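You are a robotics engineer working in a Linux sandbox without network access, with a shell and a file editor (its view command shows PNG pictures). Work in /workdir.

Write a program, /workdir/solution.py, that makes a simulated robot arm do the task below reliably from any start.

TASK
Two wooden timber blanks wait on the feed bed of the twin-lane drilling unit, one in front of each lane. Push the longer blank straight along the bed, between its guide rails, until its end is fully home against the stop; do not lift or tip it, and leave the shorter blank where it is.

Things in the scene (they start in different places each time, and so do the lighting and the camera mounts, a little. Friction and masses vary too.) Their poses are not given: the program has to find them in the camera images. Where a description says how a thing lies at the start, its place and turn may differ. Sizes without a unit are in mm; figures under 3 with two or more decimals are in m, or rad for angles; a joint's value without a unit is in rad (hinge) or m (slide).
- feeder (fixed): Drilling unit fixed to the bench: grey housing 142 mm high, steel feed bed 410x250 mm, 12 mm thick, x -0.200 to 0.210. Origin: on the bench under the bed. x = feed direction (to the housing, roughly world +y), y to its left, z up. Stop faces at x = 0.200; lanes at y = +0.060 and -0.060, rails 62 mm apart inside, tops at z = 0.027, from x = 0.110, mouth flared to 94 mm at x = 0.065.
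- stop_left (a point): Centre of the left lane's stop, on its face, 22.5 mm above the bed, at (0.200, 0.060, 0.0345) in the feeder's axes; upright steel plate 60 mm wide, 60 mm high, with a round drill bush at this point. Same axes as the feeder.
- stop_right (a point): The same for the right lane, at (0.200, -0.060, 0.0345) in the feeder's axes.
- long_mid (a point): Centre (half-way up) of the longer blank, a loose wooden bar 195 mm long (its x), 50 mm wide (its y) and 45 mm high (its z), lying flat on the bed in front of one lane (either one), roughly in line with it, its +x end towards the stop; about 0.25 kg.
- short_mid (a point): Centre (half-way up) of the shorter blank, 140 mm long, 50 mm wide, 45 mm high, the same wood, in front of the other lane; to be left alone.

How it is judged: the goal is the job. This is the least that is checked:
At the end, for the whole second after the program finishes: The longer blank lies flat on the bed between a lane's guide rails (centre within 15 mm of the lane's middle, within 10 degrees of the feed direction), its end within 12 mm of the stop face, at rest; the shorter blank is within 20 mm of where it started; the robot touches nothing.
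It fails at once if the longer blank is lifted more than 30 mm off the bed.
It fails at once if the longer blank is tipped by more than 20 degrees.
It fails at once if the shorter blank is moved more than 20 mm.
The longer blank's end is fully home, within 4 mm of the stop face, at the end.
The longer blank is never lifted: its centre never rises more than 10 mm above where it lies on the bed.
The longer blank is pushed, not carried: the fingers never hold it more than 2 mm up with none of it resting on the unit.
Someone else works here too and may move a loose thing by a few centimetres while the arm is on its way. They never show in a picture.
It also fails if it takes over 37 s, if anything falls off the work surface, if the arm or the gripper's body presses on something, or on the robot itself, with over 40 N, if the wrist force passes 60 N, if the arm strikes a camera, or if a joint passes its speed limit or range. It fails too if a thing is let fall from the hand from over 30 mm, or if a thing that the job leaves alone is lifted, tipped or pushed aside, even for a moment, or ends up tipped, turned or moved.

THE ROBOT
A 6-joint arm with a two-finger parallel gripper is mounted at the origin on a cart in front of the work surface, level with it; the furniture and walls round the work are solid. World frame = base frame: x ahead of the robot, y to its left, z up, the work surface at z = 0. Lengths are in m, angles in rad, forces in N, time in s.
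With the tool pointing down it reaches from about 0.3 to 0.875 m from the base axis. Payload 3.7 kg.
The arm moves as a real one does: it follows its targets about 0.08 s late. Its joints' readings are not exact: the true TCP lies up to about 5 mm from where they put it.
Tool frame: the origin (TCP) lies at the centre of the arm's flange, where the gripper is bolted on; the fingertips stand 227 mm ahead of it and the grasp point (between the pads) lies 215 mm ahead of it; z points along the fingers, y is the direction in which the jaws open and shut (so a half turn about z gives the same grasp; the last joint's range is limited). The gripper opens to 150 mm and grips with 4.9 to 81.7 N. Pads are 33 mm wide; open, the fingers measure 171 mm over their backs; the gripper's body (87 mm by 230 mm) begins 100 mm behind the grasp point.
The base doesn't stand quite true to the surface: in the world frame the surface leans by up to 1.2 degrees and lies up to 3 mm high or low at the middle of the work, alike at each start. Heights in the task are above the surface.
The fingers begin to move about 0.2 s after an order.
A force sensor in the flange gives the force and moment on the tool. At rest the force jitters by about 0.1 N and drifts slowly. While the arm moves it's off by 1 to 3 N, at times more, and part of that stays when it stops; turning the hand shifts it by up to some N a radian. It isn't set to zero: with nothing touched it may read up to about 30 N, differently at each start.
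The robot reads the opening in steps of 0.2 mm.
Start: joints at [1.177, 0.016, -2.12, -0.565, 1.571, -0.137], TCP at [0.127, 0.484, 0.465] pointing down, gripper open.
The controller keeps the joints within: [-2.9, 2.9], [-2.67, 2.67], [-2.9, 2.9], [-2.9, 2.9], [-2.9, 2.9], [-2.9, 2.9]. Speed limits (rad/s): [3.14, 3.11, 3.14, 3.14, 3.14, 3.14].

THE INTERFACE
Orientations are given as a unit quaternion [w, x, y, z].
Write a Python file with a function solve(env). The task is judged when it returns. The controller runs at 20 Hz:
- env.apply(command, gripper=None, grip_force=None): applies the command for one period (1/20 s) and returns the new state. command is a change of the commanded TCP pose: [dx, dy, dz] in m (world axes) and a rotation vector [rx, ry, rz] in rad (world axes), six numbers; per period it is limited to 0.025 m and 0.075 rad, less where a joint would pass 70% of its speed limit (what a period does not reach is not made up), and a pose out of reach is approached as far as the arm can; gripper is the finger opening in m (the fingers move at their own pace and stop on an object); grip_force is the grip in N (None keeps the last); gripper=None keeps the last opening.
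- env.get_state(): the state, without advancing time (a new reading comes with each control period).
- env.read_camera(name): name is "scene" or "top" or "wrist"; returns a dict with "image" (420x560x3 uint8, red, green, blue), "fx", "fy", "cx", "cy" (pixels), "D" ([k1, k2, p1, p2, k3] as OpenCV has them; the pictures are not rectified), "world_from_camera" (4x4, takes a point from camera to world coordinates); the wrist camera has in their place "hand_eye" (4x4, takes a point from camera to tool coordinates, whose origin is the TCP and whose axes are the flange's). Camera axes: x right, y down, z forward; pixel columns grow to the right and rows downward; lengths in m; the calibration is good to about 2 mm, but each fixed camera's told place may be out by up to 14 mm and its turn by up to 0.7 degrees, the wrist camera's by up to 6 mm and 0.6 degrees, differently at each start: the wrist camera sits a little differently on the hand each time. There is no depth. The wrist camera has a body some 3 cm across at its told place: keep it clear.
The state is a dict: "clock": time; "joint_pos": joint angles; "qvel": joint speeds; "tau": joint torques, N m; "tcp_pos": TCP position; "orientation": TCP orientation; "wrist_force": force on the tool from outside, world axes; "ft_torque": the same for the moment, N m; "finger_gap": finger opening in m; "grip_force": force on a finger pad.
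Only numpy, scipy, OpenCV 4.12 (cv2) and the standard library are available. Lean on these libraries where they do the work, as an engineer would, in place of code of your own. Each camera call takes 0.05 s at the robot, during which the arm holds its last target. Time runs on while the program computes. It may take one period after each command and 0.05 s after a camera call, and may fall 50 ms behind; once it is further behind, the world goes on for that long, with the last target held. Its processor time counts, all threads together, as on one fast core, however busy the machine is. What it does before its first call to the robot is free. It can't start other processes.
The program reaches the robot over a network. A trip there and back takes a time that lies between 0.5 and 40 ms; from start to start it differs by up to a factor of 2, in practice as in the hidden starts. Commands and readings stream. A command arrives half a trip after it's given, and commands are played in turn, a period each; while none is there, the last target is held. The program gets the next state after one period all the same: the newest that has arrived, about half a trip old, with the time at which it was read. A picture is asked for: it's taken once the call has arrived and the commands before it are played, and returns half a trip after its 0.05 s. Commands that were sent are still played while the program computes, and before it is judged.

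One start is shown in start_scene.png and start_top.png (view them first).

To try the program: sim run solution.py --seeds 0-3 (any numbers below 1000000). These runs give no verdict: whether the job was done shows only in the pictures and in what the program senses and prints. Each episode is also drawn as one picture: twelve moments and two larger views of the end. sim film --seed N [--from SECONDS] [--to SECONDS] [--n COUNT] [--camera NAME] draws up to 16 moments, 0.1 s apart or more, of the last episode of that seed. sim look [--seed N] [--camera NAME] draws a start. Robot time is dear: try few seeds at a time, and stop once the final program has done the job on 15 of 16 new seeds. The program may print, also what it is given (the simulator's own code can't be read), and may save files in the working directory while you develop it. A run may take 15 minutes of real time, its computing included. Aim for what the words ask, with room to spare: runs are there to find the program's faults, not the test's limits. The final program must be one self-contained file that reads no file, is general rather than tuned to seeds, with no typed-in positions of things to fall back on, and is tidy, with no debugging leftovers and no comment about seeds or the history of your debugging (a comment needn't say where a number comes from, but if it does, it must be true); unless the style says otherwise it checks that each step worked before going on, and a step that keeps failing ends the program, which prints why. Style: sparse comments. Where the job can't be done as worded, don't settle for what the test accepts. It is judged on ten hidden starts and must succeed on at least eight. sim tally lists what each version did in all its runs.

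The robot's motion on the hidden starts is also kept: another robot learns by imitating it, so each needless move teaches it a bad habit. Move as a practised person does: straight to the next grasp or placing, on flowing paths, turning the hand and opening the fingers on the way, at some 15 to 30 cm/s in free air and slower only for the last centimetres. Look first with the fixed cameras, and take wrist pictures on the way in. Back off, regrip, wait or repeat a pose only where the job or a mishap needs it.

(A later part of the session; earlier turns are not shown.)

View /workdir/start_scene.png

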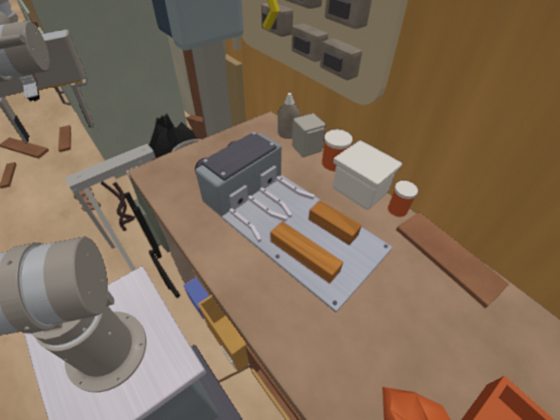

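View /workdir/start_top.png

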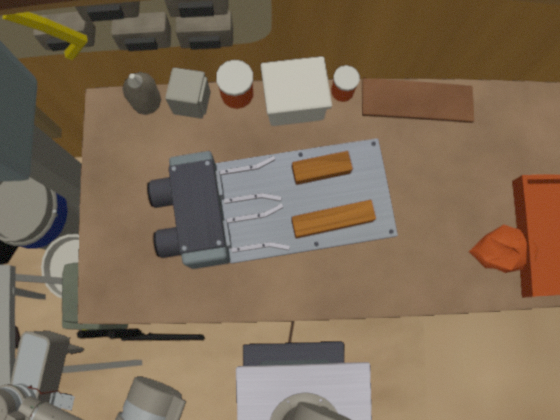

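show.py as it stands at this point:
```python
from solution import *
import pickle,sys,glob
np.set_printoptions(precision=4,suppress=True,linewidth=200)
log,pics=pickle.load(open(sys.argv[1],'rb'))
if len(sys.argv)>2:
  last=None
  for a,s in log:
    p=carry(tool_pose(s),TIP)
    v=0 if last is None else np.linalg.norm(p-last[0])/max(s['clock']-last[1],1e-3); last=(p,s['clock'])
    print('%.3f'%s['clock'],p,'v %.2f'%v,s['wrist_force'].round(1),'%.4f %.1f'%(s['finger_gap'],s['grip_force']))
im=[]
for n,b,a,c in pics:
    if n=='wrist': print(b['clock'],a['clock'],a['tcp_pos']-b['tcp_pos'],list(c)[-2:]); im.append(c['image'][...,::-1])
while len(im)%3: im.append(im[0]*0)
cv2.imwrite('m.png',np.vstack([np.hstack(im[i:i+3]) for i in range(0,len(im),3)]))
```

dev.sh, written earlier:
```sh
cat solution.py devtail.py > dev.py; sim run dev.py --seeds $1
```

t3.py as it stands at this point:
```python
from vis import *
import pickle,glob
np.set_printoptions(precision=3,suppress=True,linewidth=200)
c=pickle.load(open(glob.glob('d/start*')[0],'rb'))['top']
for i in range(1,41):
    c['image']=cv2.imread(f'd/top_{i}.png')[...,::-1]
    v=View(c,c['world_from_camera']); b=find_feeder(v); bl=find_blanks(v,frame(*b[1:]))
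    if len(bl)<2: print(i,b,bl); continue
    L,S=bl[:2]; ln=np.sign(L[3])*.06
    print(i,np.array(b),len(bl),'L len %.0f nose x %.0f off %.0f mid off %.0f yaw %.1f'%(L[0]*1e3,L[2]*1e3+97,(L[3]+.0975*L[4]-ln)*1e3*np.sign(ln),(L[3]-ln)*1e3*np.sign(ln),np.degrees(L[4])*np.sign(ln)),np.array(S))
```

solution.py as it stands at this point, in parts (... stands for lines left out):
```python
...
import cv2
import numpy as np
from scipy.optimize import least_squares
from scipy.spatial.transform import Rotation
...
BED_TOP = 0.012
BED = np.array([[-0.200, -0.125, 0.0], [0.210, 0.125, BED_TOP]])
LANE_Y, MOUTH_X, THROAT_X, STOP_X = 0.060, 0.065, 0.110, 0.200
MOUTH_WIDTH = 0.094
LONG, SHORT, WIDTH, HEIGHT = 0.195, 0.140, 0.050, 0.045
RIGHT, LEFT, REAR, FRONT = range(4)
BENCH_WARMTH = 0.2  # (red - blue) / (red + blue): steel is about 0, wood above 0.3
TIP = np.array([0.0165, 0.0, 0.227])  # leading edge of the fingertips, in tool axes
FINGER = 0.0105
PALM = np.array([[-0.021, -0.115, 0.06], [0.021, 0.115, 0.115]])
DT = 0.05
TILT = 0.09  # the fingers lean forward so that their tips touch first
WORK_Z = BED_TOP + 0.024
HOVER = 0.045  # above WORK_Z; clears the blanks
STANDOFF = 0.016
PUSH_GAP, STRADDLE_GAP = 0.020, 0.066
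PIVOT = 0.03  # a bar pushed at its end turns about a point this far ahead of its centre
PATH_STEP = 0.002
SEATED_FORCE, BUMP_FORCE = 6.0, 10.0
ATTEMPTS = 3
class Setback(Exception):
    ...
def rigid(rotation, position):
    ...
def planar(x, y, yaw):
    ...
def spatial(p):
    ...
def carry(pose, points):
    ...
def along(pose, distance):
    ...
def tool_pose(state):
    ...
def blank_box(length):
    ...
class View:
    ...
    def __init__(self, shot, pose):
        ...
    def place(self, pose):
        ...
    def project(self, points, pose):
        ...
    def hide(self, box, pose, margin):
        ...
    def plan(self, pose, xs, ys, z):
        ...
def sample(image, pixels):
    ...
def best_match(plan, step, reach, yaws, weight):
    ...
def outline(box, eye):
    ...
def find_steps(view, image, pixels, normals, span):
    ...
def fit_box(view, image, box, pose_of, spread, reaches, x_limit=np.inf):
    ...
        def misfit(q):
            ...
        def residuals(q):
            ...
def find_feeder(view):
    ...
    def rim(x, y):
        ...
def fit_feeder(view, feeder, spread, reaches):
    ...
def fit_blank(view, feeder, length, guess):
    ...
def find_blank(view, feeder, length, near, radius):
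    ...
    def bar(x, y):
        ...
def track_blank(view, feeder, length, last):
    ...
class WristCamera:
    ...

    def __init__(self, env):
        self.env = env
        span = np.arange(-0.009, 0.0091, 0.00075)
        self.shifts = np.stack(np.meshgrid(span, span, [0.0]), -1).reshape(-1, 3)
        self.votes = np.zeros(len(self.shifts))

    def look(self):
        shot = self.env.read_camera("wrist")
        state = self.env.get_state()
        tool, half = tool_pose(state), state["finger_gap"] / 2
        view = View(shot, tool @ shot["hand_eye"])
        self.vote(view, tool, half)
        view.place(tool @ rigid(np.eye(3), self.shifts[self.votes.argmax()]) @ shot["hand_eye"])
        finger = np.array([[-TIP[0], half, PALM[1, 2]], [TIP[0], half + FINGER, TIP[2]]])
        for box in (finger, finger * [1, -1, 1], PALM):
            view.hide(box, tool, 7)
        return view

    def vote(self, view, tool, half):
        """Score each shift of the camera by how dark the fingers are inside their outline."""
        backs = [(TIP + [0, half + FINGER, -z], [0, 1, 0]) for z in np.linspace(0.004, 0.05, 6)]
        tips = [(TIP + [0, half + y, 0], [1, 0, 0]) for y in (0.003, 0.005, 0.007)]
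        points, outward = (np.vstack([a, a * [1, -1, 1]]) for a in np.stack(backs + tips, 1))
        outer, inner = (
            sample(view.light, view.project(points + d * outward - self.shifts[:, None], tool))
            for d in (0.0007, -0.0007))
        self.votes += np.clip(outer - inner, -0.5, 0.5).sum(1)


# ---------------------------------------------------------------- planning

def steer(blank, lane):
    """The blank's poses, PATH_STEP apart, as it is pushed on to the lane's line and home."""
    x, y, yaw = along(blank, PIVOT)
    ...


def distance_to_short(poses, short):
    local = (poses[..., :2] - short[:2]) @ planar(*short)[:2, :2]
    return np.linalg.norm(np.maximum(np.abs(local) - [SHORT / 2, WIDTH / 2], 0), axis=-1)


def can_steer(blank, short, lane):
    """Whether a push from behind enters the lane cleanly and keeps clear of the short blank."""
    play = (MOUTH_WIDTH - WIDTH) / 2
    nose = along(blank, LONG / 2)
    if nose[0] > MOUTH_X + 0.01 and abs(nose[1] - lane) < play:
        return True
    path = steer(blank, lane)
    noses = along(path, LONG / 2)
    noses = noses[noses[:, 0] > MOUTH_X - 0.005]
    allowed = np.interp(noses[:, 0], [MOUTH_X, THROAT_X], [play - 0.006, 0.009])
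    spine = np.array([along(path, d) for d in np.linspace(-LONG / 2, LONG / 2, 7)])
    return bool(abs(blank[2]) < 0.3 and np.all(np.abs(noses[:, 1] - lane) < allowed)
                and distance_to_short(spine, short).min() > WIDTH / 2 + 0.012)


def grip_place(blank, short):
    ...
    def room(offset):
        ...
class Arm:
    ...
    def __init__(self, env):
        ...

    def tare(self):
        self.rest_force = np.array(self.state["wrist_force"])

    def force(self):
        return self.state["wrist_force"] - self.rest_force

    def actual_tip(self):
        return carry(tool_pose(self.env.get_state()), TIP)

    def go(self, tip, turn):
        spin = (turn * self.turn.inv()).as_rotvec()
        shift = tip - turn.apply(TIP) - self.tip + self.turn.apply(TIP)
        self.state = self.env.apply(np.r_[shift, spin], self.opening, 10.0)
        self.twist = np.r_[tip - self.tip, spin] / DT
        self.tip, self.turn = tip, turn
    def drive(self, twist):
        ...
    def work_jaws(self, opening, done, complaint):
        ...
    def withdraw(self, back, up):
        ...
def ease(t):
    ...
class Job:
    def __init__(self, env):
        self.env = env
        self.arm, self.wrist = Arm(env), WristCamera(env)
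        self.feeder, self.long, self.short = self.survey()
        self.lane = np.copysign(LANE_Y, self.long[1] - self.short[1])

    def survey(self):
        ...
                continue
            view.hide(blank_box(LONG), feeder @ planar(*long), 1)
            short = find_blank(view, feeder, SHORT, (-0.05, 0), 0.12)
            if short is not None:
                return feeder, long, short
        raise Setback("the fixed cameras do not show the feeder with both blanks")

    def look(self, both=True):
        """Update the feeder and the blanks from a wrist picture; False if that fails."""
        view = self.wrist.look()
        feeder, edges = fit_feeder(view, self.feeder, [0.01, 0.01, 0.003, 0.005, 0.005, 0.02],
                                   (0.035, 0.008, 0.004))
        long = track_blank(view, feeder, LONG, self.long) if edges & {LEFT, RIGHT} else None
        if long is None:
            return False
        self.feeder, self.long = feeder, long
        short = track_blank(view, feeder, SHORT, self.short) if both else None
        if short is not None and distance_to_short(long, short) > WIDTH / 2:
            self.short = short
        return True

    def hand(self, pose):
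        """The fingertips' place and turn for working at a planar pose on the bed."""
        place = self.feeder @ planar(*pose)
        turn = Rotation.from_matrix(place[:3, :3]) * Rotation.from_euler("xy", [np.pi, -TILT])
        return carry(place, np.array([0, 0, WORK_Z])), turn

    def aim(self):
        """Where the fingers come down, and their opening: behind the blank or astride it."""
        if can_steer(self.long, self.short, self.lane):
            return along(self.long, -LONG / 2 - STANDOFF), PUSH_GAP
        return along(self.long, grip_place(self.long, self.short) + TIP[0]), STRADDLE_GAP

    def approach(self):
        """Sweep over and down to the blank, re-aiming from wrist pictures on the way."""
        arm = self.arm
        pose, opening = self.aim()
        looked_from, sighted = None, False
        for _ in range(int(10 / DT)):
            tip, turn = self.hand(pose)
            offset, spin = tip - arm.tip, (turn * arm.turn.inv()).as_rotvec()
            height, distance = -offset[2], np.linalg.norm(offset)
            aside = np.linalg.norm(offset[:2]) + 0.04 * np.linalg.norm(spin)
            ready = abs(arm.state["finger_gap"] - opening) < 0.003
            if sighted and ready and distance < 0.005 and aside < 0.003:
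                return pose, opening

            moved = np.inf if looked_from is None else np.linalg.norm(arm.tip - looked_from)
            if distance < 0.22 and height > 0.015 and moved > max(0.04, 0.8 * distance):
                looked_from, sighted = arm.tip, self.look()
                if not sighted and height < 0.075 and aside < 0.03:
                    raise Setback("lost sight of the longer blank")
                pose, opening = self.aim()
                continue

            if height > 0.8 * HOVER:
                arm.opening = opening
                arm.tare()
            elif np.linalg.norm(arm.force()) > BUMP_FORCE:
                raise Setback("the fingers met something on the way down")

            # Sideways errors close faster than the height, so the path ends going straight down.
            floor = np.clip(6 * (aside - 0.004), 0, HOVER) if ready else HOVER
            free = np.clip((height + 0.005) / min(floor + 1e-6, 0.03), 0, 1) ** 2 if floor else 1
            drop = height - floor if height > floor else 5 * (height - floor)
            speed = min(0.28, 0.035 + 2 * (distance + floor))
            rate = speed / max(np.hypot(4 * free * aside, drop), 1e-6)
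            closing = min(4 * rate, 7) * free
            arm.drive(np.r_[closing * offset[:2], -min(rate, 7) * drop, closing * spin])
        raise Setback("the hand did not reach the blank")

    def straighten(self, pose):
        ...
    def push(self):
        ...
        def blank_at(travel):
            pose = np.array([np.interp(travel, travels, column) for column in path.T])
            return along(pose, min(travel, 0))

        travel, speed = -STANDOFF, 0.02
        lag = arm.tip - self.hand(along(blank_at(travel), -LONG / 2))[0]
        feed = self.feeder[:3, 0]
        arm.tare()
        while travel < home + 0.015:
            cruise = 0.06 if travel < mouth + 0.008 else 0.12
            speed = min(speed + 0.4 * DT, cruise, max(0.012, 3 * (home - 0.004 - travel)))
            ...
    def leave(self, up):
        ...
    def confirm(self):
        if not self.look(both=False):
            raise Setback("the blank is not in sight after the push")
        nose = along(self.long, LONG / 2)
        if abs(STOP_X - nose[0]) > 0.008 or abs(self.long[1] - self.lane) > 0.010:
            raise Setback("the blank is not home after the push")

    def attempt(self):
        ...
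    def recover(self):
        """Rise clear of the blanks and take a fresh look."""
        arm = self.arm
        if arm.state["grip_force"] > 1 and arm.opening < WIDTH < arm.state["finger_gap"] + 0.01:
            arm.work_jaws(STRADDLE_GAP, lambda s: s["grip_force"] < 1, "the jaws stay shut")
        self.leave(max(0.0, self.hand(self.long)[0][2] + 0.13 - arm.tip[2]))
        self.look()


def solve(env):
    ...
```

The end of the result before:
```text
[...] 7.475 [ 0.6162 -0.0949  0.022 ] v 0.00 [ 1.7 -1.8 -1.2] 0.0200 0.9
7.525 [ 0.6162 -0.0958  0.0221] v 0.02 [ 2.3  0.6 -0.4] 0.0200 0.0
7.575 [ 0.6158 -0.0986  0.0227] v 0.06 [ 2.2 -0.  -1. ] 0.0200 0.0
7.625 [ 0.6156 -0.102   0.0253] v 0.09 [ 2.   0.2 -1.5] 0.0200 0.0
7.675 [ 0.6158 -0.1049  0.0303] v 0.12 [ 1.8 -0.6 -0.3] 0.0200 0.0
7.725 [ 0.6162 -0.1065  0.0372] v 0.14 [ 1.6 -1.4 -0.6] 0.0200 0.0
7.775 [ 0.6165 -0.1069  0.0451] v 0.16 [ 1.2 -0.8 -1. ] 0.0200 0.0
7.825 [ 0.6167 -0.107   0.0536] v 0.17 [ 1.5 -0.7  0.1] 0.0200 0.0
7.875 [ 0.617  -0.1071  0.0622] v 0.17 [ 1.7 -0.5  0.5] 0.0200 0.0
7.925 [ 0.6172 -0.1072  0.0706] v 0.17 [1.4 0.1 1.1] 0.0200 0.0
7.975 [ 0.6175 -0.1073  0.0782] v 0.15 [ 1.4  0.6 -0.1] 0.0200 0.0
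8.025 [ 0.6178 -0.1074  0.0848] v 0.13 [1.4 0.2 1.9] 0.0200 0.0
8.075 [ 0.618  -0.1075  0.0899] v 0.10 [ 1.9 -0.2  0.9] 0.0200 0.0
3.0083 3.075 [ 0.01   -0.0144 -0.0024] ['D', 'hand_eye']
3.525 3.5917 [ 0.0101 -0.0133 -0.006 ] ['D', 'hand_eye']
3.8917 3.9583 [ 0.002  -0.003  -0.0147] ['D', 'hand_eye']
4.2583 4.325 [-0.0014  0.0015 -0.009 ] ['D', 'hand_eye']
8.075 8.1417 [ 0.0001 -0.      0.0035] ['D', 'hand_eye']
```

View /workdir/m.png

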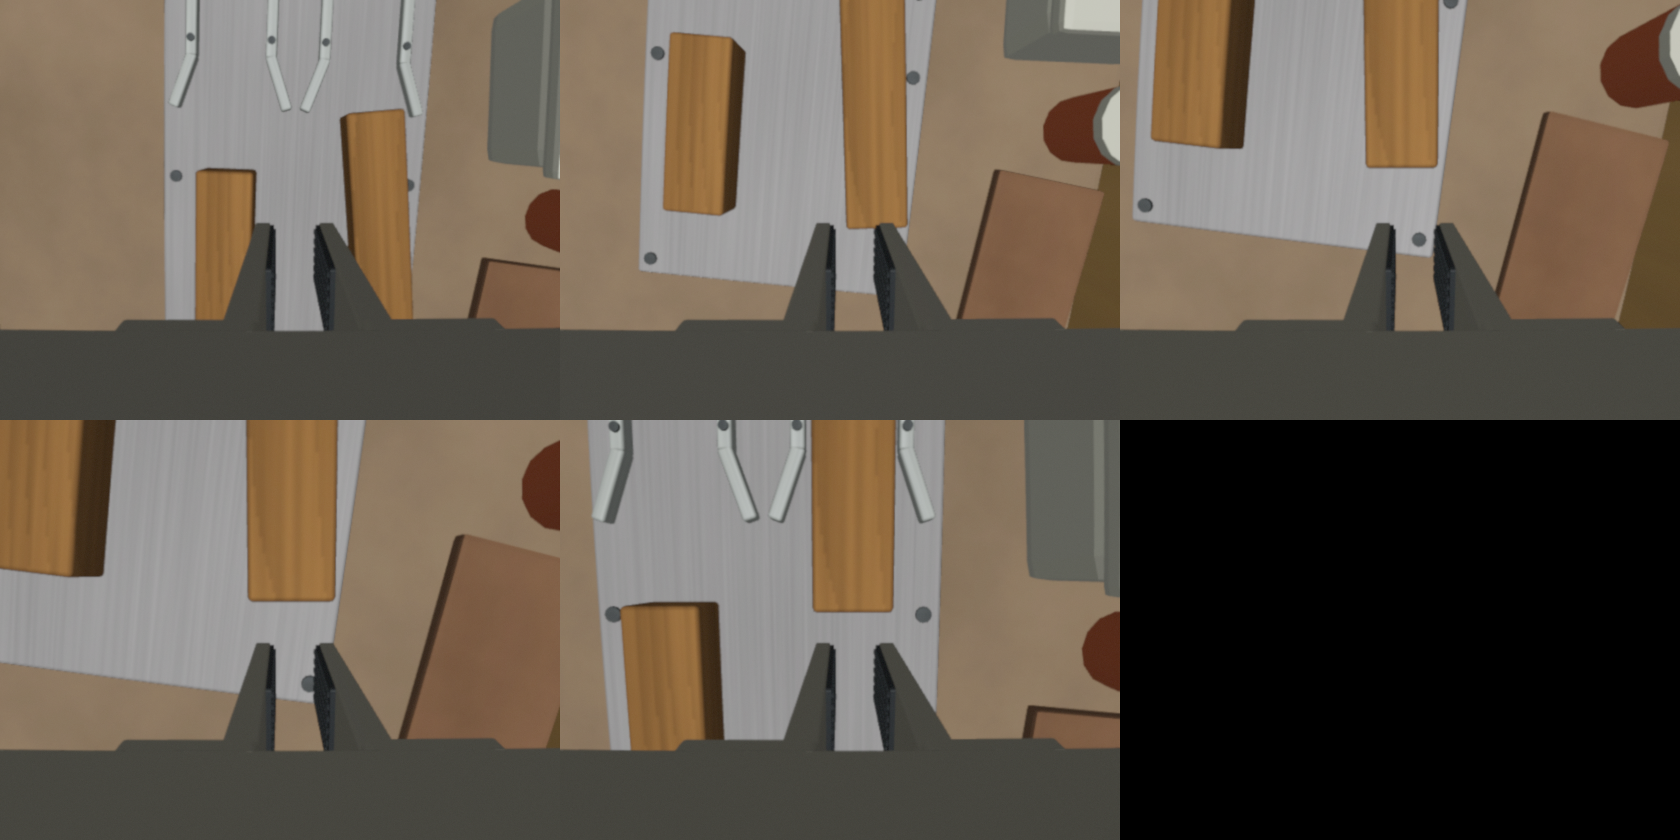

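```bash
cd /workdir; cat > t7.py <<'E'
from solution import *
import pickle,sys
np.set_printoptions(precision=4,suppress=True,linewidth=200)
log,pics=pickle.load(open(sys.argv[1],'rb'))
c=pics[0][3]; v=View(c,c['world_from_camera']); F0,_=fit_feeder(v,find_feeder(v),[0.02, 0.02, 0.005, 0.005, 0.005, 0.1], (0.015, 0.005))
for back in (0.03,0.05,0.07,0.09):
    print(back); F=F0
    for n,b,a,c in pics:
        if n!='wrist': continue
        f=1-back/(a['clock']-b['clock'])
        Ta,Tb=tool_pose(a),tool_pose(b)
        T=Tb@spatial(np.r_[0,0,0,f*Rotation.from_matrix(Tb[:3,:3].T@Ta[:3,:3]).as_rotvec()]); T[:3,3]=Tb[:3,3]+f*(Ta-Tb)[:3,3]
        v=View(c,T@c['hand_eye']); half=a['finger_gap']/2
        finger = np.array([[-TIP[0], half, PALM[1, 2]], [TIP[0], half + FINGER, TIP[2]]])
        for box in (finger, finger * [1, -1, 1], PALM): v.hide(box, T, 7)
        F,e=fit_feeder(v,F,[.01,.01,.01,.005,.005,.02],(.035,.008,.004)); print('  ',F[:3,3],Rotation.from_matrix(F[:3,:3]).as_euler('xyz',degrees=True),e)
E
python3 t7.py d/run_9213455400.pkl
```

```text
0.03
   [ 0.5628 -0.1152 -0.0043] [-0.0701 -0.2104 92.3795] {0, 1}
   [ 0.5619 -0.1055 -0.0062] [-0.1267 -0.3897 92.3856] {0, 1, 2}
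   [ 0.558  -0.1012 -0.0092] [-0.1492 -0.4975 92.2377] {0, 1, 2}
   [ 0.5579 -0.1005 -0.0094] [-0.1482 -0.4994 92.1158] {0, 2}
   [ 0.5588 -0.1006 -0.002 ] [-0.1441 -0.5937 92.2218] {0, 1}
0.05
   [ 0.5601 -0.1154 -0.0036] [-0.0691 -0.1847 92.2821] {0, 1}
   [ 0.5591 -0.1015 -0.0045] [-0.1241 -0.3663 92.2651] {0, 1, 2}
   [ 0.5578 -0.1006 -0.0052] [-0.1463 -0.4686 92.2093] {0, 1, 2}
   [ 0.5582 -0.1006 -0.0051] [-0.1483 -0.4685 92.1043] {0, 2}
   [ 0.5587 -0.1006 -0.003 ] [-0.148  -0.571  92.2246] {0, 1}
0.07
   [ 0.5572 -0.1155 -0.0029] [-0.0681 -0.1828 92.1481] {0, 1}
   [ 0.5564 -0.0976 -0.0027] [-0.1249 -0.3517 92.1535] {0, 1, 2}
   [ 0.5577 -0.0999 -0.0011] [-0.1461 -0.445  92.1785] {0, 1, 2}
   [ 0.5586 -0.1006 -0.0007] [-0.1494 -0.4437 92.0823] {0, 2}
   [ 0.5587 -0.1006 -0.004 ] [-0.153  -0.5528 92.2261] {0, 1}
0.09
   [ 0.5544 -0.1156 -0.0023] [-0.067  -0.1731 92.0453] {0, 1}
   [ 0.5536 -0.0936 -0.001 ] [-0.1202 -0.3389 92.0311] {0, 1, 2}
   [ 0.5576 -0.0993  0.003 ] [-0.1419 -0.4261 92.1462] {0, 1, 2}
   [ 0.5589 -0.1007  0.0036] [-0.1453 -0.424  92.0723] {0, 2}
   [ 0.5586 -0.1006 -0.005 ] [-0.1528 -0.5371 92.2293] {0, 1}
```

```bash
cd /workdir; python3 - <<'E'
s=open('solution.py').read()
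def rep(a,b):
    global s
    assert s.count(a)==1,a
    s=s.replace(a,b)
rep('''        shot = self.env.read_camera("wrist")
        state = self.env.get_state()
        tool, half = tool_pose(state), state["finger_gap"] / 2
''','''        before = self.env.get_state()
        shot = self.env.read_camera("wrist")
        after = self.env.get_state()
        tool, half = tool_pose(after), after["finger_gap"] / 2
        back = np.linalg.solve(tool, tool_pose(before))
        share = PICTURE_AGE / max(after["clock"] - before["clock"], DT)
        tool = tool @ spatial(share * np.r_[back[:3, 3], cv2.Rodrigues(back[:3, :3])[0][:, 0]])
''')
rep("DT = 0.05\n","DT = 0.05\nPICTURE_AGE = 0.06  # by how much a picture is older than the state that follows it\n")
a=s.index("    def look(self, both=True)"); b=s.index("    def hand(self")
s=s[:a]+'''    def look(self):
        """Update the feeder and the blanks from a wrist picture; False if that fails."""
        view = self.wrist.look()
        feeder, edges = fit_feeder(view, self.feeder, [0.01, 0.01, 0.003, 0.005, 0.005, 0.02],
                                   (0.04, 0.008, 0.004))
        long = track_blank(view, feeder, LONG, self.long) if edges & {LEFT, RIGHT} else None
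        if long is None:
            return False
        short = track_blank(view, feeder, SHORT, self.short)
        if short is not None and distance_to_short(long, short) < WIDTH / 2:
            short = None
        self.rear_seen |= REAR in edges
        slip = np.zeros(3)
        if not self.rear_seen:
            # Until the bed's end shows, the blank that has moved least places the feeder.
            slip[0] = min(long[0] - self.long[0],
                          np.inf if short is None else short[0] - self.short[0], key=abs)
        self.feeder, self.long = feeder @ planar(*slip), long - slip
        if short is not None:
            self.short = short - slip
        return True

'''+s[b:]
rep("        self.lane = np.copysign","        self.rear_seen = False\n        self.lane = np.copysign")
rep("self.look(both=False)","self.look()")
a=s.index("        looked_from, sighted = None"); b=s.index("            if height > 0.8 * HOVER")
s=s[:a]+'''        far = np.linalg.norm(self.hand(pose)[0] - arm.tip) > 0.3
        checked = False
        for _ in range(int(8 / DT)):
            tip, turn = self.hand(pose)
            offset, spin = tip - arm.tip, (turn * arm.turn.inv()).as_rotvec()
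            height, distance = -offset[2], np.linalg.norm(offset)
            aside = np.linalg.norm(offset[:2]) + 0.04 * np.linalg.norm(spin)
            ready = abs(arm.state["finger_gap"] - opening) < 0.003
            above = aside < 0.012 and height < 0.09
            arrived = ready and distance < 0.005 and aside < 0.003
            if arrived and checked and opening == STRADDLE_GAP:
                return pose, opening

            if arrived or (above and not checked) or (far and distance < 0.22):
                if not self.look() and above:
                    raise Setback("lost sight of the longer blank")
                far, last_opening = False, opening
                pose, opening = self.aim(lenient=above and opening == PUSH_GAP)
                shift = np.linalg.norm((self.hand(pose)[0] - tip)[:2])
                checked = above and opening == last_opening and shift < 0.012
                if arrived and checked and shift < 0.005:
                    return pose, opening
                continue

'''+s[b:]
rep('''    def aim(self):''','''    def aim(self, lenient=False):''')
rep("can_steer(self.long, self.short, self.lane):","can_steer(self.long, self.short, self.lane, 0.003 if lenient else 0.0):")
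rep("def can_steer(blank, short, lane):","def can_steer(blank, short, lane, slack):")
rep("[play - 0.006, 0.009])","[play - 0.007, 0.009]) + slack")
rep("abs(blank[2]) < 0.3 and","abs(blank[2]) < 0.3 + 10 * slack and")
rep("WIDTH / 2 + 0.012)","WIDTH / 2 + 0.014 - slack)")
rep("max(0.012, 3 * (home - 0.004 - travel))","max(0.02, 4 * (home - 0.002 - travel))")
rep('''    def actual_tip(self):
        return carry(tool_pose(self.env.get_state()), TIP)

''','')
open('solution.py','w').write(s)
E
cat > t8.py <<'E'
from solution import *
import pickle,glob
np.set_printoptions(precision=3,suppress=True,linewidth=200)
c=pickle.load(open(glob.glob('d/start*')[0],'rb'))['top']
class E:
    def read_camera(s,n): return c
for i in range(1,41):
    c['image']=cv2.imread(f'd/top_{i}.png')[...,::-1].copy()
    j=Job.__new__(Job); j.env=E(); F,L,S=j.survey(); lane=np.copysign(.06,L[1]-S[1])
    ok=can_steer(L,S,lane,0); p=steer(L,lane); n=along(p,LONG/2)
    print(i,ok,L-[0,lane,0],'nose@mouth,throat,stop',np.interp([.065,.11,.2],n[:,0],n[:,1])-lane,'tail',np.interp(.2,n[:,0],along(p,-LONG/2)[:,1]-lane).round(3),'' if ok else grip_place(L,S))
E
python3 t8.py; sh dev.sh 26; sh dev.sh 18;sh dev.sh 25
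```

```text
1 True [-0.049 -0.005 -0.012] nose@mouth,throat,stop [-0.001  0.001  0.   ] tail -0.0 
2 True [-0.065  0.033 -0.133] nose@mouth,throat,stop [ 0.    -0.003 -0.   ] tail 0.0 
3 True [-0.032 -0.018  0.129] nose@mouth,throat,stop [-0.006  0.002  0.   ] tail -0.0 
4 True [-0.043  0.    -0.041] nose@mouth,throat,stop [-0.002  0.     0.   ] tail -0.0 
5 True [-0.062 -0.002 -0.055] nose@mouth,throat,stop [-0.001  0.     0.   ] tail -0.0 
6 True [-0.038  0.002 -0.02 ] nose@mouth,throat,stop [-0. -0. -0.] tail -0.0 
7 True [-0.044 -0.     0.036] nose@mouth,throat,stop [ 0.002 -0.    -0.   ] tail 0.0 
8 True [-0.042 -0.002 -0.016] nose@mouth,throat,stop [-0.002  0.     0.   ] tail -0.0 
9 True [-0.041 -0.003  0.168] nose@mouth,throat,stop [ 0.011  0.    -0.   ] tail 0.0 
10 True [-0.054  0.006  0.039] nose@mouth,throat,stop [ 0.002 -0.001 -0.   ] tail 0.0 
11 True [-0.084 -0.011 -0.107] nose@mouth,throat,stop [-0.     0.002  0.   ] tail 0.0 
12 True [-0.041  0.004 -0.048] nose@mouth,throat,stop [-0.001 -0.    -0.   ] tail -0.0 
13 True [-0.053 -0.01  -0.078] nose@mouth,throat,stop [-0.008  0.002  0.   ] tail -0.0 
14 True [-0.058  0.023 -0.04 ] nose@mouth,throat,stop [ 0.004 -0.003 -0.   ] tail 0.0 
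15 True [-0.047 -0.005 -0.019] nose@mouth,throat,stop [-0.002  0.001  0.   ] tail -0.0 
16 True [-0.069 -0.007 -0.126] nose@mouth,throat,stop [-0.003  0.001  0.   ] tail -0.0 
17 True [-0.056 -0.012  0.16 ] nose@mouth,throat,stop [ 0.003  0.001 -0.   ] tail 0.0 
18 False [-0.067 -0.038  0.005] nose@mouth,throat,stop [-0.017  0.003  0.001] tail -0.002 0.0
19 True [-0.054  0.003 -0.102] nose@mouth,throat,stop [-0.002  0.     0.   ] tail -0.0 
20 True [-0.088 -0.005  0.096] nose@mouth,throat,stop [ 0. -0. -0.] tail 0.0 
21 False [-0.083 -0.021  0.441] nose@mouth,throat,stop [ 0.013 -0.    -0.   ] tail 0.0 0.0
22 True [-0.07  -0.019  0.104] nose@mouth,throat,stop [0.002 0.001 0.   ] tail 0.0 
23 True [-0.047 -0.    -0.037] nose@mouth,throat,stop [-0.002  0.     0.   ] tail -0.0 
24 True [-0.044  0.004 -0.05 ] nose@mouth,throat,stop [-0.001 -0.    -0.   ] tail -0.0 
25 True [-0.068 -0.004  0.23 ] nose@mouth,throat,stop [ 0.006 -0.001 -0.   ] tail 0.0 
26 False [-0.078 -0.008 -0.387] nose@mouth,throat,stop [-0.033 -0.009  0.002] tail -0.007 0.0
27 True [-0.057  0.006 -0.037] nose@mouth,throat,stop [-0.001 -0.    -0.   ] tail -0.0 
28 True [-0.049  0.003  0.052] nose@mouth,throat,stop [ 0.002 -0.001 -0.   ] tail 0.0 
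29 True [-0.091  0.018  0.059] nose@mouth,throat,stop [-0.001 -0.002 -0.   ] tail -0.0 
30 True [-0.043  0.004 -0.048] nose@mouth,throat,stop [-0.001 -0.    -0.   ] tail -0.0 
31 True [-0.04  -0.003 -0.04 ] nose@mouth,throat,stop [-0.004  0.     0.   ] tail -0.0 
32 True [-0.066 -0.027  0.241] nose@mouth,throat,stop [0.003 0.002 0.   ] tail 0.0 
33 True [-0.083  0.007  0.096] nose@mouth,throat,stop [-0.001 -0.001 -0.   ] tail -0.0 
34 True [-0.057  0.016 -0.15 ] nose@mouth,throat,stop [-0.002 -0.001 -0.   ] tail -0.0 
35 True [-0.062 -0.006  0.049] nose@mouth,throat,stop [0.001 0.    0.   ] tail 0.0 
36 True [-0.056 -0.005  0.044] nose@mouth,throat,stop [0.001 0.    0.   ] tail 0.0 
37 True [-0.059 -0.005 -0.055] nose@mouth,throat,stop [-0.001  0.001  0.   ] tail -0.0 
38 True [-0.038 -0.006 -0.002] nose@mouth,throat,stop [-0.004  0.001  0.   ] tail -0.0 
39 True [-0.056 -0.003 -0.114] nose@mouth,throat,stop [-0.004  0.001  0.   ] tail -0.0 
40 True [-0.044  0.004 -0.02 ] nose@mouth,throat,stop [ 0.001 -0.    -0.   ] tail 0.0 
seed 26: ran (11.5 s)
  peaks (forces smoothed over 0.04 s; joint_speed as a share of its limit): {'wrist_N': 10.52, 'joint_speed': 0.3}
  printed:
    survey [ 0.4537 -0.0328 -0.0035] [-0.0795  0.053  -0.3874] [-0.05   -0.0634 -0.0191]
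     2.08 look False tip [0.0852 0.1062 0.1945] L [-0.0795  0.053  -0.3874] S [-0.05   -0.0634 -0.0191] F [ 0.4537 -0.0328 -0.0035] [0.0053 0.    ] cpu 0.040
     2.79 look True tip [-0.0546  0.0632  0.1346] L [-0.0819  0.0529 -0.3781] S [-0.0514 -0.0641 -0.026 ] F [ 0.4693 -0.0383 -0.0062] [0.0053 0.0008] cpu 0.030
     2.96 look True tip [-0.061   0.0581  0.1156] L [-0.0807  0.0528 -0.378 ] S [-0.0503 -0.0639 -0.0268] F [ 0.47   -0.0379 -0.0051] [0.0053 0.0008] cpu 0.026
     3.66 approach  tip [-0.0657  0.0468  0.0453] L [-0.0807  0.0528 -0.378 ]
     4.91 straighten  tip [-0.0633  0.0596  0.0406] L [-0.0807  0.06    0.    ]
     5.67 look True tip [-0.1829  0.0589  0.083 ] L [-0.0754  0.0598 -0.0061] S [-0.046  -0.0647 -0.0333] F [ 0.4703 -0.0399 -0.0047] [0.0053 0.0008] cpu 0.028
     6.47 look True tip [-0.1898  0.061   0.0417] L [-0.0786  0.06   -0.0059] S [-0.046  -0.0647 -0.0333] F [ 0.4706 -0.0383 -0.0047] [0.0053 0.0008] cpu 0.042
     6.47 approach  tip [-0.1898  0.061   0.0417] L [-0.0786  0.06   -0.0059]
     9.28 push  tip [0.0031 0.0597 0.0369] L [ 0.1033  0.06   -0.    ]
    10.08 look True tip [-0.0079  0.057   0.1067] L [ 0.1019  0.0578 -0.0073] S [-0.05   -0.0647 -0.019 ] F [ 0.4689 -0.0384 -0.0044] [0.0053 0.0008] cpu 0.030
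    The longer blank is home against the stop.
    /workdir/d/run_9213556055.pkl
seed 26 drawn, picture: /workdir/pics/film_4_26.png
1 run
seed 18: ran (10.98 s)
  peaks (forces smoothed over 0.04 s; joint_speed as a share of its limit): {'wrist_N': 9.6, 'joint_speed': 0.24}
  printed:
    survey [ 0.5609  0.08   -0.0088] [-0.0687  0.0229  0.0047] [-0.0521 -0.0638  0.0293]
     1.98 look False tip [0.0404 0.1324 0.1972] L [-0.0687  0.0229  0.0047] S [-0.0521 -0.0638  0.0293] F [ 0.5609  0.08   -0.0088] [0.009 0.003] cpu 0.040
     2.64 look True tip [-0.0421  0.019   0.1243] L [-0.0688  0.0225  0.0056] S [-0.0521 -0.064   0.0179] F [ 0.5536  0.0736 -0.001 ] [ 0.0038 -0.0015] cpu 0.026
     3.34 approach  tip [-0.0515  0.0224  0.0467] L [-0.0688  0.0225  0.0056]
     4.59 straighten  tip [-0.0517  0.0596  0.0418] L [-0.0688  0.06    0.    ]
     5.30 look True tip [-0.1667  0.0595  0.0816] L [-0.0672  0.0608 -0.0012] S [-0.0521 -0.064   0.0179] F [ 0.5544  0.0747 -0.0007] [ 0.0038 -0.0015] cpu 0.043
     6.16 look True tip [-0.1793  0.061   0.042 ] L [-0.0682  0.0607 -0.0014] S [-0.0521 -0.064   0.0179] F [ 0.5545  0.0739 -0.0007] [ 0.0038 -0.0015] cpu 0.041
     6.16 approach  tip [-0.1793  0.061   0.042 ] L [-0.0682  0.0607 -0.0014]
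     8.76 push  tip [0.0028 0.0595 0.0368] L [0.1025 0.06   0.    ]
     9.57 look True tip [-0.0084  0.0583  0.1067] L [ 0.1015  0.0584 -0.0044] S [-0.0524 -0.0653  0.0295] F [ 0.5536  0.074  -0.0002] [ 0.0038 -0.0015] cpu 0.028
    The longer blank is home against the stop.
    /workdir/d/run_9213564703.pkl
seed 18 drawn, picture: /workdir/pics/film_5_18.png
1 run
seed 25: ran (9.33 s)
  peaks (forces smoothed over 0.04 s; joint_speed as a share of its limit): {'wrist_N': 8.37, 'joint_speed': 0.3}
  printed:
    survey [ 0.5152 -0.0785 -0.0116] [-0.067  -0.0634  0.2317] [-0.0636  0.057   0.0479]
     2.92 look True tip [-0.0495  0.0096  0.188 ] L [-0.067  -0.0637  0.2237] S [-0.0633  0.0565  0.055 ] F [ 0.5231 -0.0704 -0.0059] [0.0023 0.0038] cpu 0.026
     3.64 look True tip [-0.1743 -0.0873  0.1284] L [-0.0672 -0.0639  0.2322] S [-0.0631  0.058   0.0641] F [ 0.5226 -0.071  -0.0049] [0.0023 0.0038] cpu 0.028
     4.46 look True tip [-0.1757 -0.0891  0.0418] L [-0.0672 -0.0639  0.234 ] S [-0.0631  0.058   0.0641] F [ 0.5236 -0.0724 -0.0049] [0.0023 0.0038] cpu 0.051
     4.46 approach  tip [-0.1757 -0.0891  0.0418] L [-0.0672 -0.0639  0.234 ]
     7.11 push  tip [ 0.0036 -0.06    0.0367] L [ 0.1035 -0.06   -0.0006]
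     7.92 look True tip [-0.0078 -0.0606  0.109 ] L [ 0.1023 -0.0594 -0.0008] S [-0.0633  0.0576  0.0365] F [ 0.5242 -0.0723 -0.0058] [0.0023 0.0038] cpu 0.027
    The longer blank is home against the stop.
    /workdir/d/run_9213571567.pkl
seed 25 drawn, picture: /workdir/pics/film_6_25.png
1 run
```

View /workdir/pics/film_4_26.png

```bash
cd /workdir; python3 show.py d/run_9213556055.pkl v | sed -n '38,140p'; cp m.png m1.png; python3 show.py d/run_9213564703.pkl;  sim film --seed 26 --from 3.4 --to 6.6 --n 12 --camera wrist
```

View /workdir/m.png

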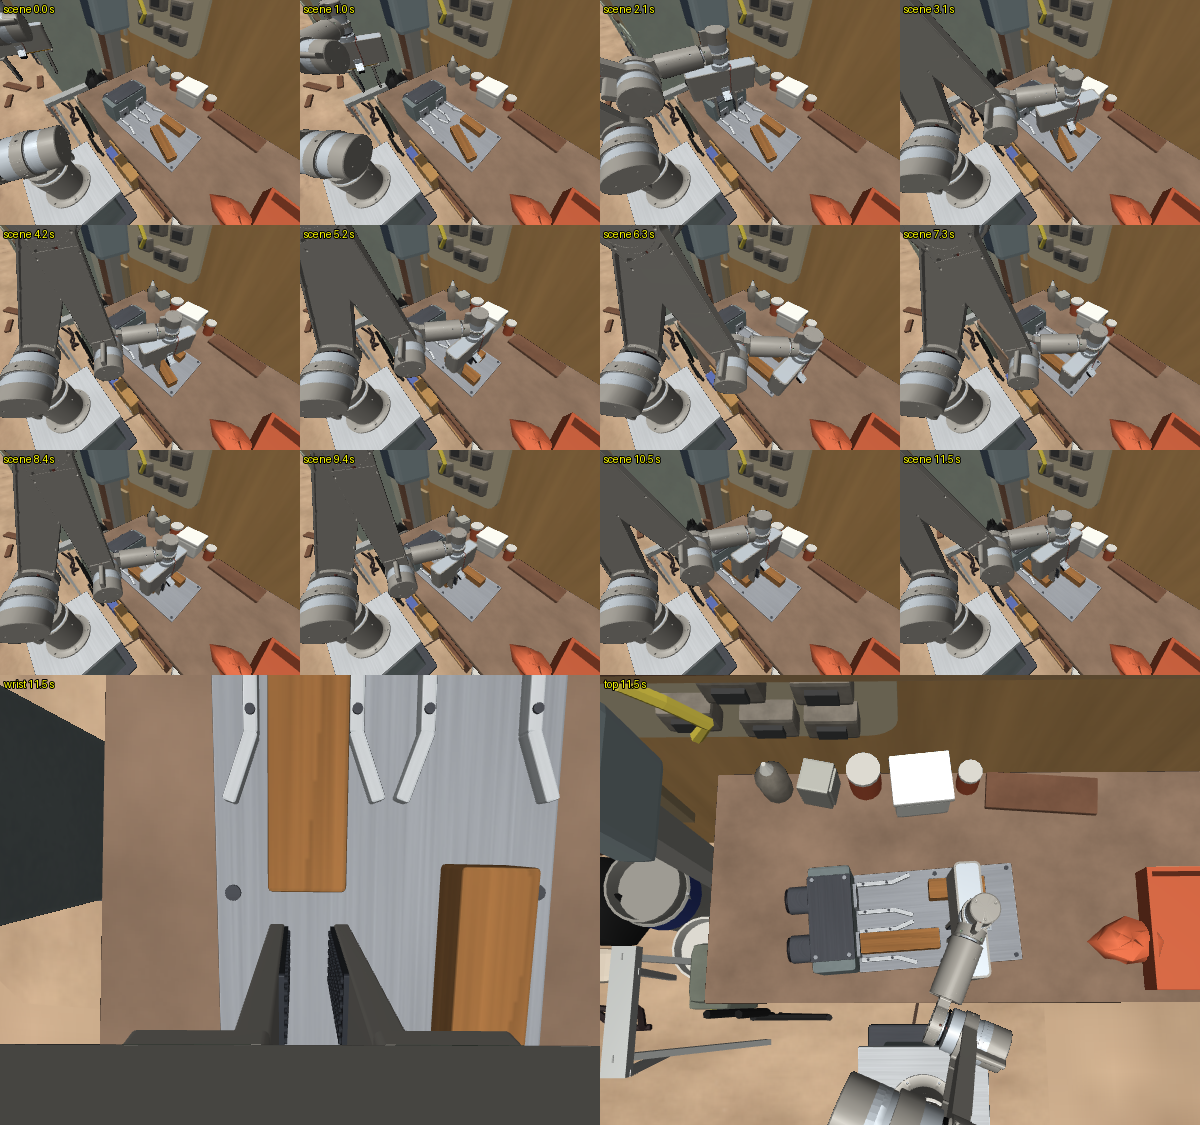

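```text
1.958 [0.3301 0.0732 0.1968] v 0.28 [ 2.3 -0.4 -1.9] 0.0660 0.0
2.008 [0.3355 0.0608 0.1943] v 0.28 [ 2.6 -0.8 -2.8] 0.0660 0.0
2.125 [0.3446 0.0391 0.1891] v 0.21 [ 1.9 -0.5 -2.2] 0.0660 0.0
2.175 [0.3477 0.0335 0.1883] v 0.13 [ 2.   1.7 -2.6] 0.0660 0.0
2.225 [0.3529 0.0239 0.1872] v 0.22 [ 1.6  0.6 -1.8] 0.0660 0.0
2.275 [0.3587 0.0121 0.1851] v 0.27 [ 2.7 -0.7 -2.2] 0.0660 0.0
2.325 [ 0.3645 -0.0003  0.1821] v 0.28 [ 3.6 -1.  -1.2] 0.0660 0.0
2.375 [ 0.3702 -0.0128  0.1787] v 0.28 [ 2.3 -1.4 -2.4] 0.0660 0.0
2.425 [ 0.3759 -0.0251  0.175 ] v 0.28 [ 3.5 -1.3 -1.9] 0.0660 0.0
2.475 [ 0.3816 -0.0372  0.171 ] v 0.28 [ 2.6 -1.6 -3. ] 0.0660 0.0
2.525 [ 0.3872 -0.0492  0.1667] v 0.28 [ 2.4 -0.4 -2.8] 0.0660 0.0
2.575 [ 0.3928 -0.061   0.1616] v 0.28 [ 2.6 -0.9 -2.6] 0.0660 0.0
2.625 [ 0.3983 -0.0723  0.1558] v 0.28 [ 3.7 -2.5 -1. ] 0.0660 0.0
2.675 [ 0.4032 -0.0824  0.1487] v 0.27 [ 4.  -0.8 -0.3] 0.0660 0.0
2.725 [ 0.4072 -0.0907  0.1404] v 0.25 [ 3.3 -2.1 -2.1] 0.0660 0.0
2.842 [ 0.4095 -0.0994  0.1207] v 0.19 [ 0.8 -0.8 -4.5] 0.0660 0.0
2.892 [ 0.4117 -0.1012  0.1169] v 0.09 [ 0.6  0.  -2. ] 0.0660 0.0
3.008 [ 0.4176 -0.1044  0.1048] v 0.12 [ 1.6 -1.  -3.1] 0.0660 0.0
3.058 [ 0.4204 -0.1055  0.1015] v 0.09 [ 1.6 -1.3 -1.1] 0.0660 0.0
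3.108 [ 0.4243 -0.107   0.0964] v 0.13 [ 3.6 -0.5 -0.4] 0.0660 0.0
3.158 [ 0.4263 -0.1074  0.0886] v 0.16 [ 2.1 -1.  -2.9] 0.0660 0.0
3.208 [ 0.4268 -0.1073  0.0803] v 0.17 [ 2.8 -0.6 -2.8] 0.0660 0.0
3.258 [ 0.427  -0.1071  0.073 ] v 0.15 [ 3.3 -1.  -1.9] 0.0660 0.0
3.308 [ 0.4272 -0.1071  0.0669] v 0.12 [ 3.  -1.  -2.5] 0.0660 0.0
3.358 [ 0.4276 -0.1071  0.0616] v 0.11 [ 2.9 -0.4 -2.3] 0.0660 0.0
3.408 [ 0.4278 -0.1072  0.0569] v 0.09 [ 2.7 -1.  -2.2] 0.0660 0.0
3.458 [ 0.428  -0.1072  0.0527] v 0.08 [ 2.7 -2.1 -2.1] 0.0660 0.0
3.508 [ 0.4282 -0.1073  0.0489] v 0.08 [ 3.  -0.8 -2.1] 0.0660 0.0
3.558 [ 0.4283 -0.1073  0.0455] v 0.07 [ 3.1 -0.4 -2.7] 0.0660 0.0
3.608 [ 0.4284 -0.1073  0.0424] v 0.06 [ 2.9 -0.6 -2.6] 0.0660 0.0
3.658 [ 0.4285 -0.1073  0.0397] v 0.06 [ 2.2 -0.3 -2.6] 0.0660 0.0
3.708 [ 0.4285 -0.1072  0.0372] v 0.05 [ 2.1 -0.8 -2.9] 0.0660 0.0
3.758 [ 0.4282 -0.1069  0.0353] v 0.04 [ 2.2 -1.1 -3.3] 0.0660 0.0
3.808 [ 0.4281 -0.1067  0.0347] v 0.01 [ 2.1 -0.9 -2.7] 0.0660 0.0
3.858 [ 0.4283 -0.1067  0.0348] v 0.01 [ 2.1 -1.  -2.3] 0.0660 0.0
3.908 [ 0.4285 -0.1066  0.0349] v 0.00 [ 2.1 -0.9 -2.2] 0.0632 0.0
3.958 [ 0.4285 -0.1065  0.0349] v 0.00 [ 2.3 -1.2 -2.4] 0.0563 0.0
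4.008 [ 0.4285 -0.1065  0.0349] v 0.00 [ 3.  -0.5 -5.5] 0.0499 10.0
4.058 [ 0.4285 -0.1064  0.0349] v 0.00 [ 2.3 -0.8 -4.6] 0.0499 10.0
4.108 [ 0.4284 -0.1064  0.0349] v 0.00 [ 2.2 -0.9 -5.4] 0.0499 10.0
4.158 [ 0.428  -0.1062  0.0349] v 0.01 [ 2.8 -1.1 -1.2] 0.0499 10.0
4.208 [ 0.4273 -0.1059  0.0349] v 0.02 [ 2.7 -1.  -1.4] 0.0499 10.0
4.258 [ 0.4262 -0.1057  0.0349] v 0.02 [ 3.  -1.1 -2.1] 0.0499 10.0
4.308 [ 0.4248 -0.1055  0.0349] v 0.03 [ 3.  -1.7 -2.2] 0.0499 10.0
4.358 [ 0.4232 -0.1054  0.0349] v 0.03 [ 2.3 -1.1 -2. ] 0.0499 10.0
4.408 [ 0.4215 -0.1053  0.0349] v 0.03 [ 2.6 -0.9 -3. ] 0.0499 10.0
4.458 [ 0.4199 -0.1053  0.0349] v 0.03 [ 2.6 -1.2 -3.2] 0.0499 10.0
4.508 [ 0.4184 -0.1054  0.0349] v 0.03 [ 3.  -1.5 -3.4] 0.0499 10.0
4.558 [ 0.4171 -0.1055  0.035 ] v 0.03 [ 3.  -1.1 -3.2] 0.0499 10.0
4.608 [ 0.4162 -0.1056  0.035 ] v 0.02 [ 2.4 -1.  -3.8] 0.0499 10.0
4.658 [ 0.4156 -0.1057  0.0351] v 0.01 [ 2.7 -0.3 -4.1] 0.0499 10.0
4.708 [ 0.4154 -0.1058  0.0351] v 0.01 [ 2.1 -0.5 -3.6] 0.0499 10.0
4.758 [ 0.4153 -0.1058  0.035 ] v 0.00 [ 2.  -0.4 -3.4] 0.0499 10.0
4.808 [ 0.4153 -0.1058  0.035 ] v 0.00 [ 2.  -0.4 -3.6] 0.0499 10.0
4.858 [ 0.4154 -0.1059  0.035 ] v 0.00 [ 2.3 -0.4 -2.2] 0.0529 0.0
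4.908 [ 0.4155 -0.106   0.0351] v 0.00 [ 2.2 -0.3 -2.5] 0.0596 0.0
4.958 [ 0.4155 -0.106   0.0351] v 0.00 [ 2.5 -0.5 -2.3] 0.0637 0.0
5.008 [ 0.4149 -0.1059  0.0354] v 0.01 [ 2.7 -0.4 -3.5] 0.0651 0.0
5.058 [ 0.414  -0.1064  0.0373] v 0.04 [ 2.4  0.2 -4.1] 0.0657 0.0
5.108 [ 0.4138 -0.1086  0.0416] v 0.10 [ 1.9  0.1 -3.9] 0.0658 0.0
5.158 [ 0.4145 -0.1131  0.0477] v 0.15 [ 3.   1.  -2.8] 0.0660 0.0
5.208 [ 0.4158 -0.1203  0.0544] v 0.20 [ 2.7  0.7 -3.1] 0.0660 0.0
5.258 [ 0.4174 -0.1299  0.0603] v 0.23 [ 2.5 -0.1 -1.3] 0.0660 0.0
5.308 [ 0.419  -0.1416  0.0648] v 0.25 [ 2.3 -0.2 -1.6] 0.0660 0.0
5.358 [ 0.4202 -0.1549  0.0678] v 0.27 [ 2.2 -0.8 -2. ] 0.0660 0.0
5.408 [ 0.4212 -0.1688  0.0698] v 0.28 [ 2.5 -1.  -1.9] 0.0660 0.0
5.458 [ 0.4223 -0.1826  0.0717] v 0.28 [ 2.5 -0.5 -1.6] 0.0660 0.0
5.508 [ 0.4233 -0.1958  0.0733] v 0.27 [ 2.6 -1.9 -0.9] 0.0660 0.0
5.558 [ 0.4242 -0.2078  0.0746] v 0.24 [ 1.6 -2.4 -1.4] 0.0632 0.0
5.608 [ 0.425  -0.2182  0.0758] v 0.21 [ 2.  -2.5 -2.5] 0.0563 0.0
5.717 [ 0.4261 -0.2312  0.0772] v 0.12 [ 2.2 -2.4 -1.3] 0.0382 0.0
5.767 [ 0.4256 -0.2325  0.0767] v 0.03 [ 2.7 -1.  -2. ] 0.0294 0.0
5.817 [ 0.4251 -0.2334  0.0762] v 0.02 [ 2.4 -1.9 -2.5] 0.0234 0.0
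5.867 [ 0.425  -0.2338  0.076 ] v 0.01 [ 2.3 -1.8 -1.9] 0.0212 0.0
5.917 [ 0.4249 -0.2337  0.0758] v 0.00 [ 2.5 -0.9 -2. ] 0.0204 0.0
5.967 [ 0.425  -0.2338  0.0751] v 0.01 [ 2.  -1.3 -1.5] 0.0202 0.0
6.017 [ 0.4255 -0.234   0.0727] v 0.05 [ 2.4 -0.8 -0.8] 0.0200 0.0
6.067 [ 0.4255 -0.2339  0.068 ] v 0.09 [ 2.  -1.7 -2.3] 0.0200 0.0
6.117 [ 0.4249 -0.2333  0.062 ] v 0.12 [ 2.7 -1.5 -2.4] 0.0200 0.0
6.167 [ 0.4243 -0.2327  0.0563] v 0.12 [ 2.3 -0.6 -2.9] 0.0200 0.0
6.217 [ 0.4239 -0.2324  0.0513] v 0.10 [ 2.2 -0.5 -1.8] 0.0200 0.0
6.267 [ 0.4238 -0.2323  0.0472] v 0.08 [ 2.3 -0.9 -1.8] 0.0200 0.0
6.317 [ 0.4239 -0.2324  0.0437] v 0.07 [ 2.5 -0.8 -1.9] 0.0200 0.0
6.367 [ 0.4241 -0.2325  0.0407] v 0.06 [ 2.9 -1.4 -1.9] 0.0200 0.0
6.417 [ 0.4243 -0.2326  0.038 ] v 0.05 [ 2.7 -1.  -2.5] 0.0200 0.0
6.525 [ 0.4241 -0.2323  0.0339] v 0.04 [ 2.5 -1.  -2.5] 0.0200 0.0
6.575 [ 0.4244 -0.232   0.0334] v 0.01 [ 2.2 -1.5 -2.3] 0.0200 0.0
6.625 [ 0.4248 -0.2307  0.0332] v 0.03 [ 2.6 -1.6 -2.3] 0.0200 0.0
6.675 [ 0.4248 -0.2282  0.0327] v 0.05 [ 2.4 -1.2 -2.2] 0.0200 0.0
6.725 [ 0.4244 -0.2251  0.032 ] v 0.06 [ 2.2 -1.3 -2.7] 0.0200 0.0
6.775 [ 0.4241 -0.2219  0.0315] v 0.06 [ 2.6 -1.1 -2.1] 0.0200 0.0
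6.825 [ 0.4239 -0.2189  0.0311] v 0.06 [ 3.5 -1.5 -1.6] 0.0200 0.2
6.875 [ 0.4237 -0.216   0.0307] v 0.06 [ 1.5 -1.4 -2.2] 0.0200 0.3
6.925 [ 0.4236 -0.2129  0.0303] v 0.06 [ 2.4 -2.2 -1.9] 0.0200 0.3
6.975 [ 0.4235 -0.2099  0.0301] v 0.06 [ 2.  -2.1 -2.1] 0.0200 0.3
7.025 [ 0.4234 -0.207   0.0301] v 0.06 [ 2.4 -2.7 -2.3] 0.0200 0.3
7.075 [ 0.4233 -0.204   0.0302] v 0.06 [ 3.5 -2.3 -2.4] 0.0200 0.2
7.125 [ 0.4231 -0.201   0.0303] v 0.06 [ 3.3 -1.7 -1.6] 0.0200 0.2
7.175 [ 0.423  -0.198   0.0303] v 0.06 [ 2.6 -2.2 -2.4] 0.0200 0.2
7.225 [ 0.4228 -0.1951  0.0304] v 0.06 [ 2.5 -1.2 -2.9] 0.0200 0.2
7.275 [ 0.4226 -0.1921  0.0305] v 0.06 [ 2.5 -2.4 -3. ] 0.0200 0.2
7.325 [ 0.4224 -0.1892  0.0306] v 0.06 [ 2.6 -2.8 -2.8] 0.0200 0.2
7.375 [ 0.4222 -0.1862  0.0306] v 0.06 [ 2.7 -1.7 -2.4] 0.0200 0.2
1.9083 1.975 [ 0.0111 -0.0135 -0.0034] ['D', 'hand_eye']
2.575 2.6417 [ 0.0047 -0.0057 -0.0135] ['D', 'hand_eye']
5.2417 5.3 [-0.0016 -0.011   0.0014] ['D', 'hand_eye']
6.1 6.1583 [-0.0001  0.     -0.0028] ['D', 'hand_eye']
9.5083 9.5667 [ 0.0001 -0.      0.0036] ['D', 'hand_eye']
picture: /workdir/pics/part_0_26.png
```

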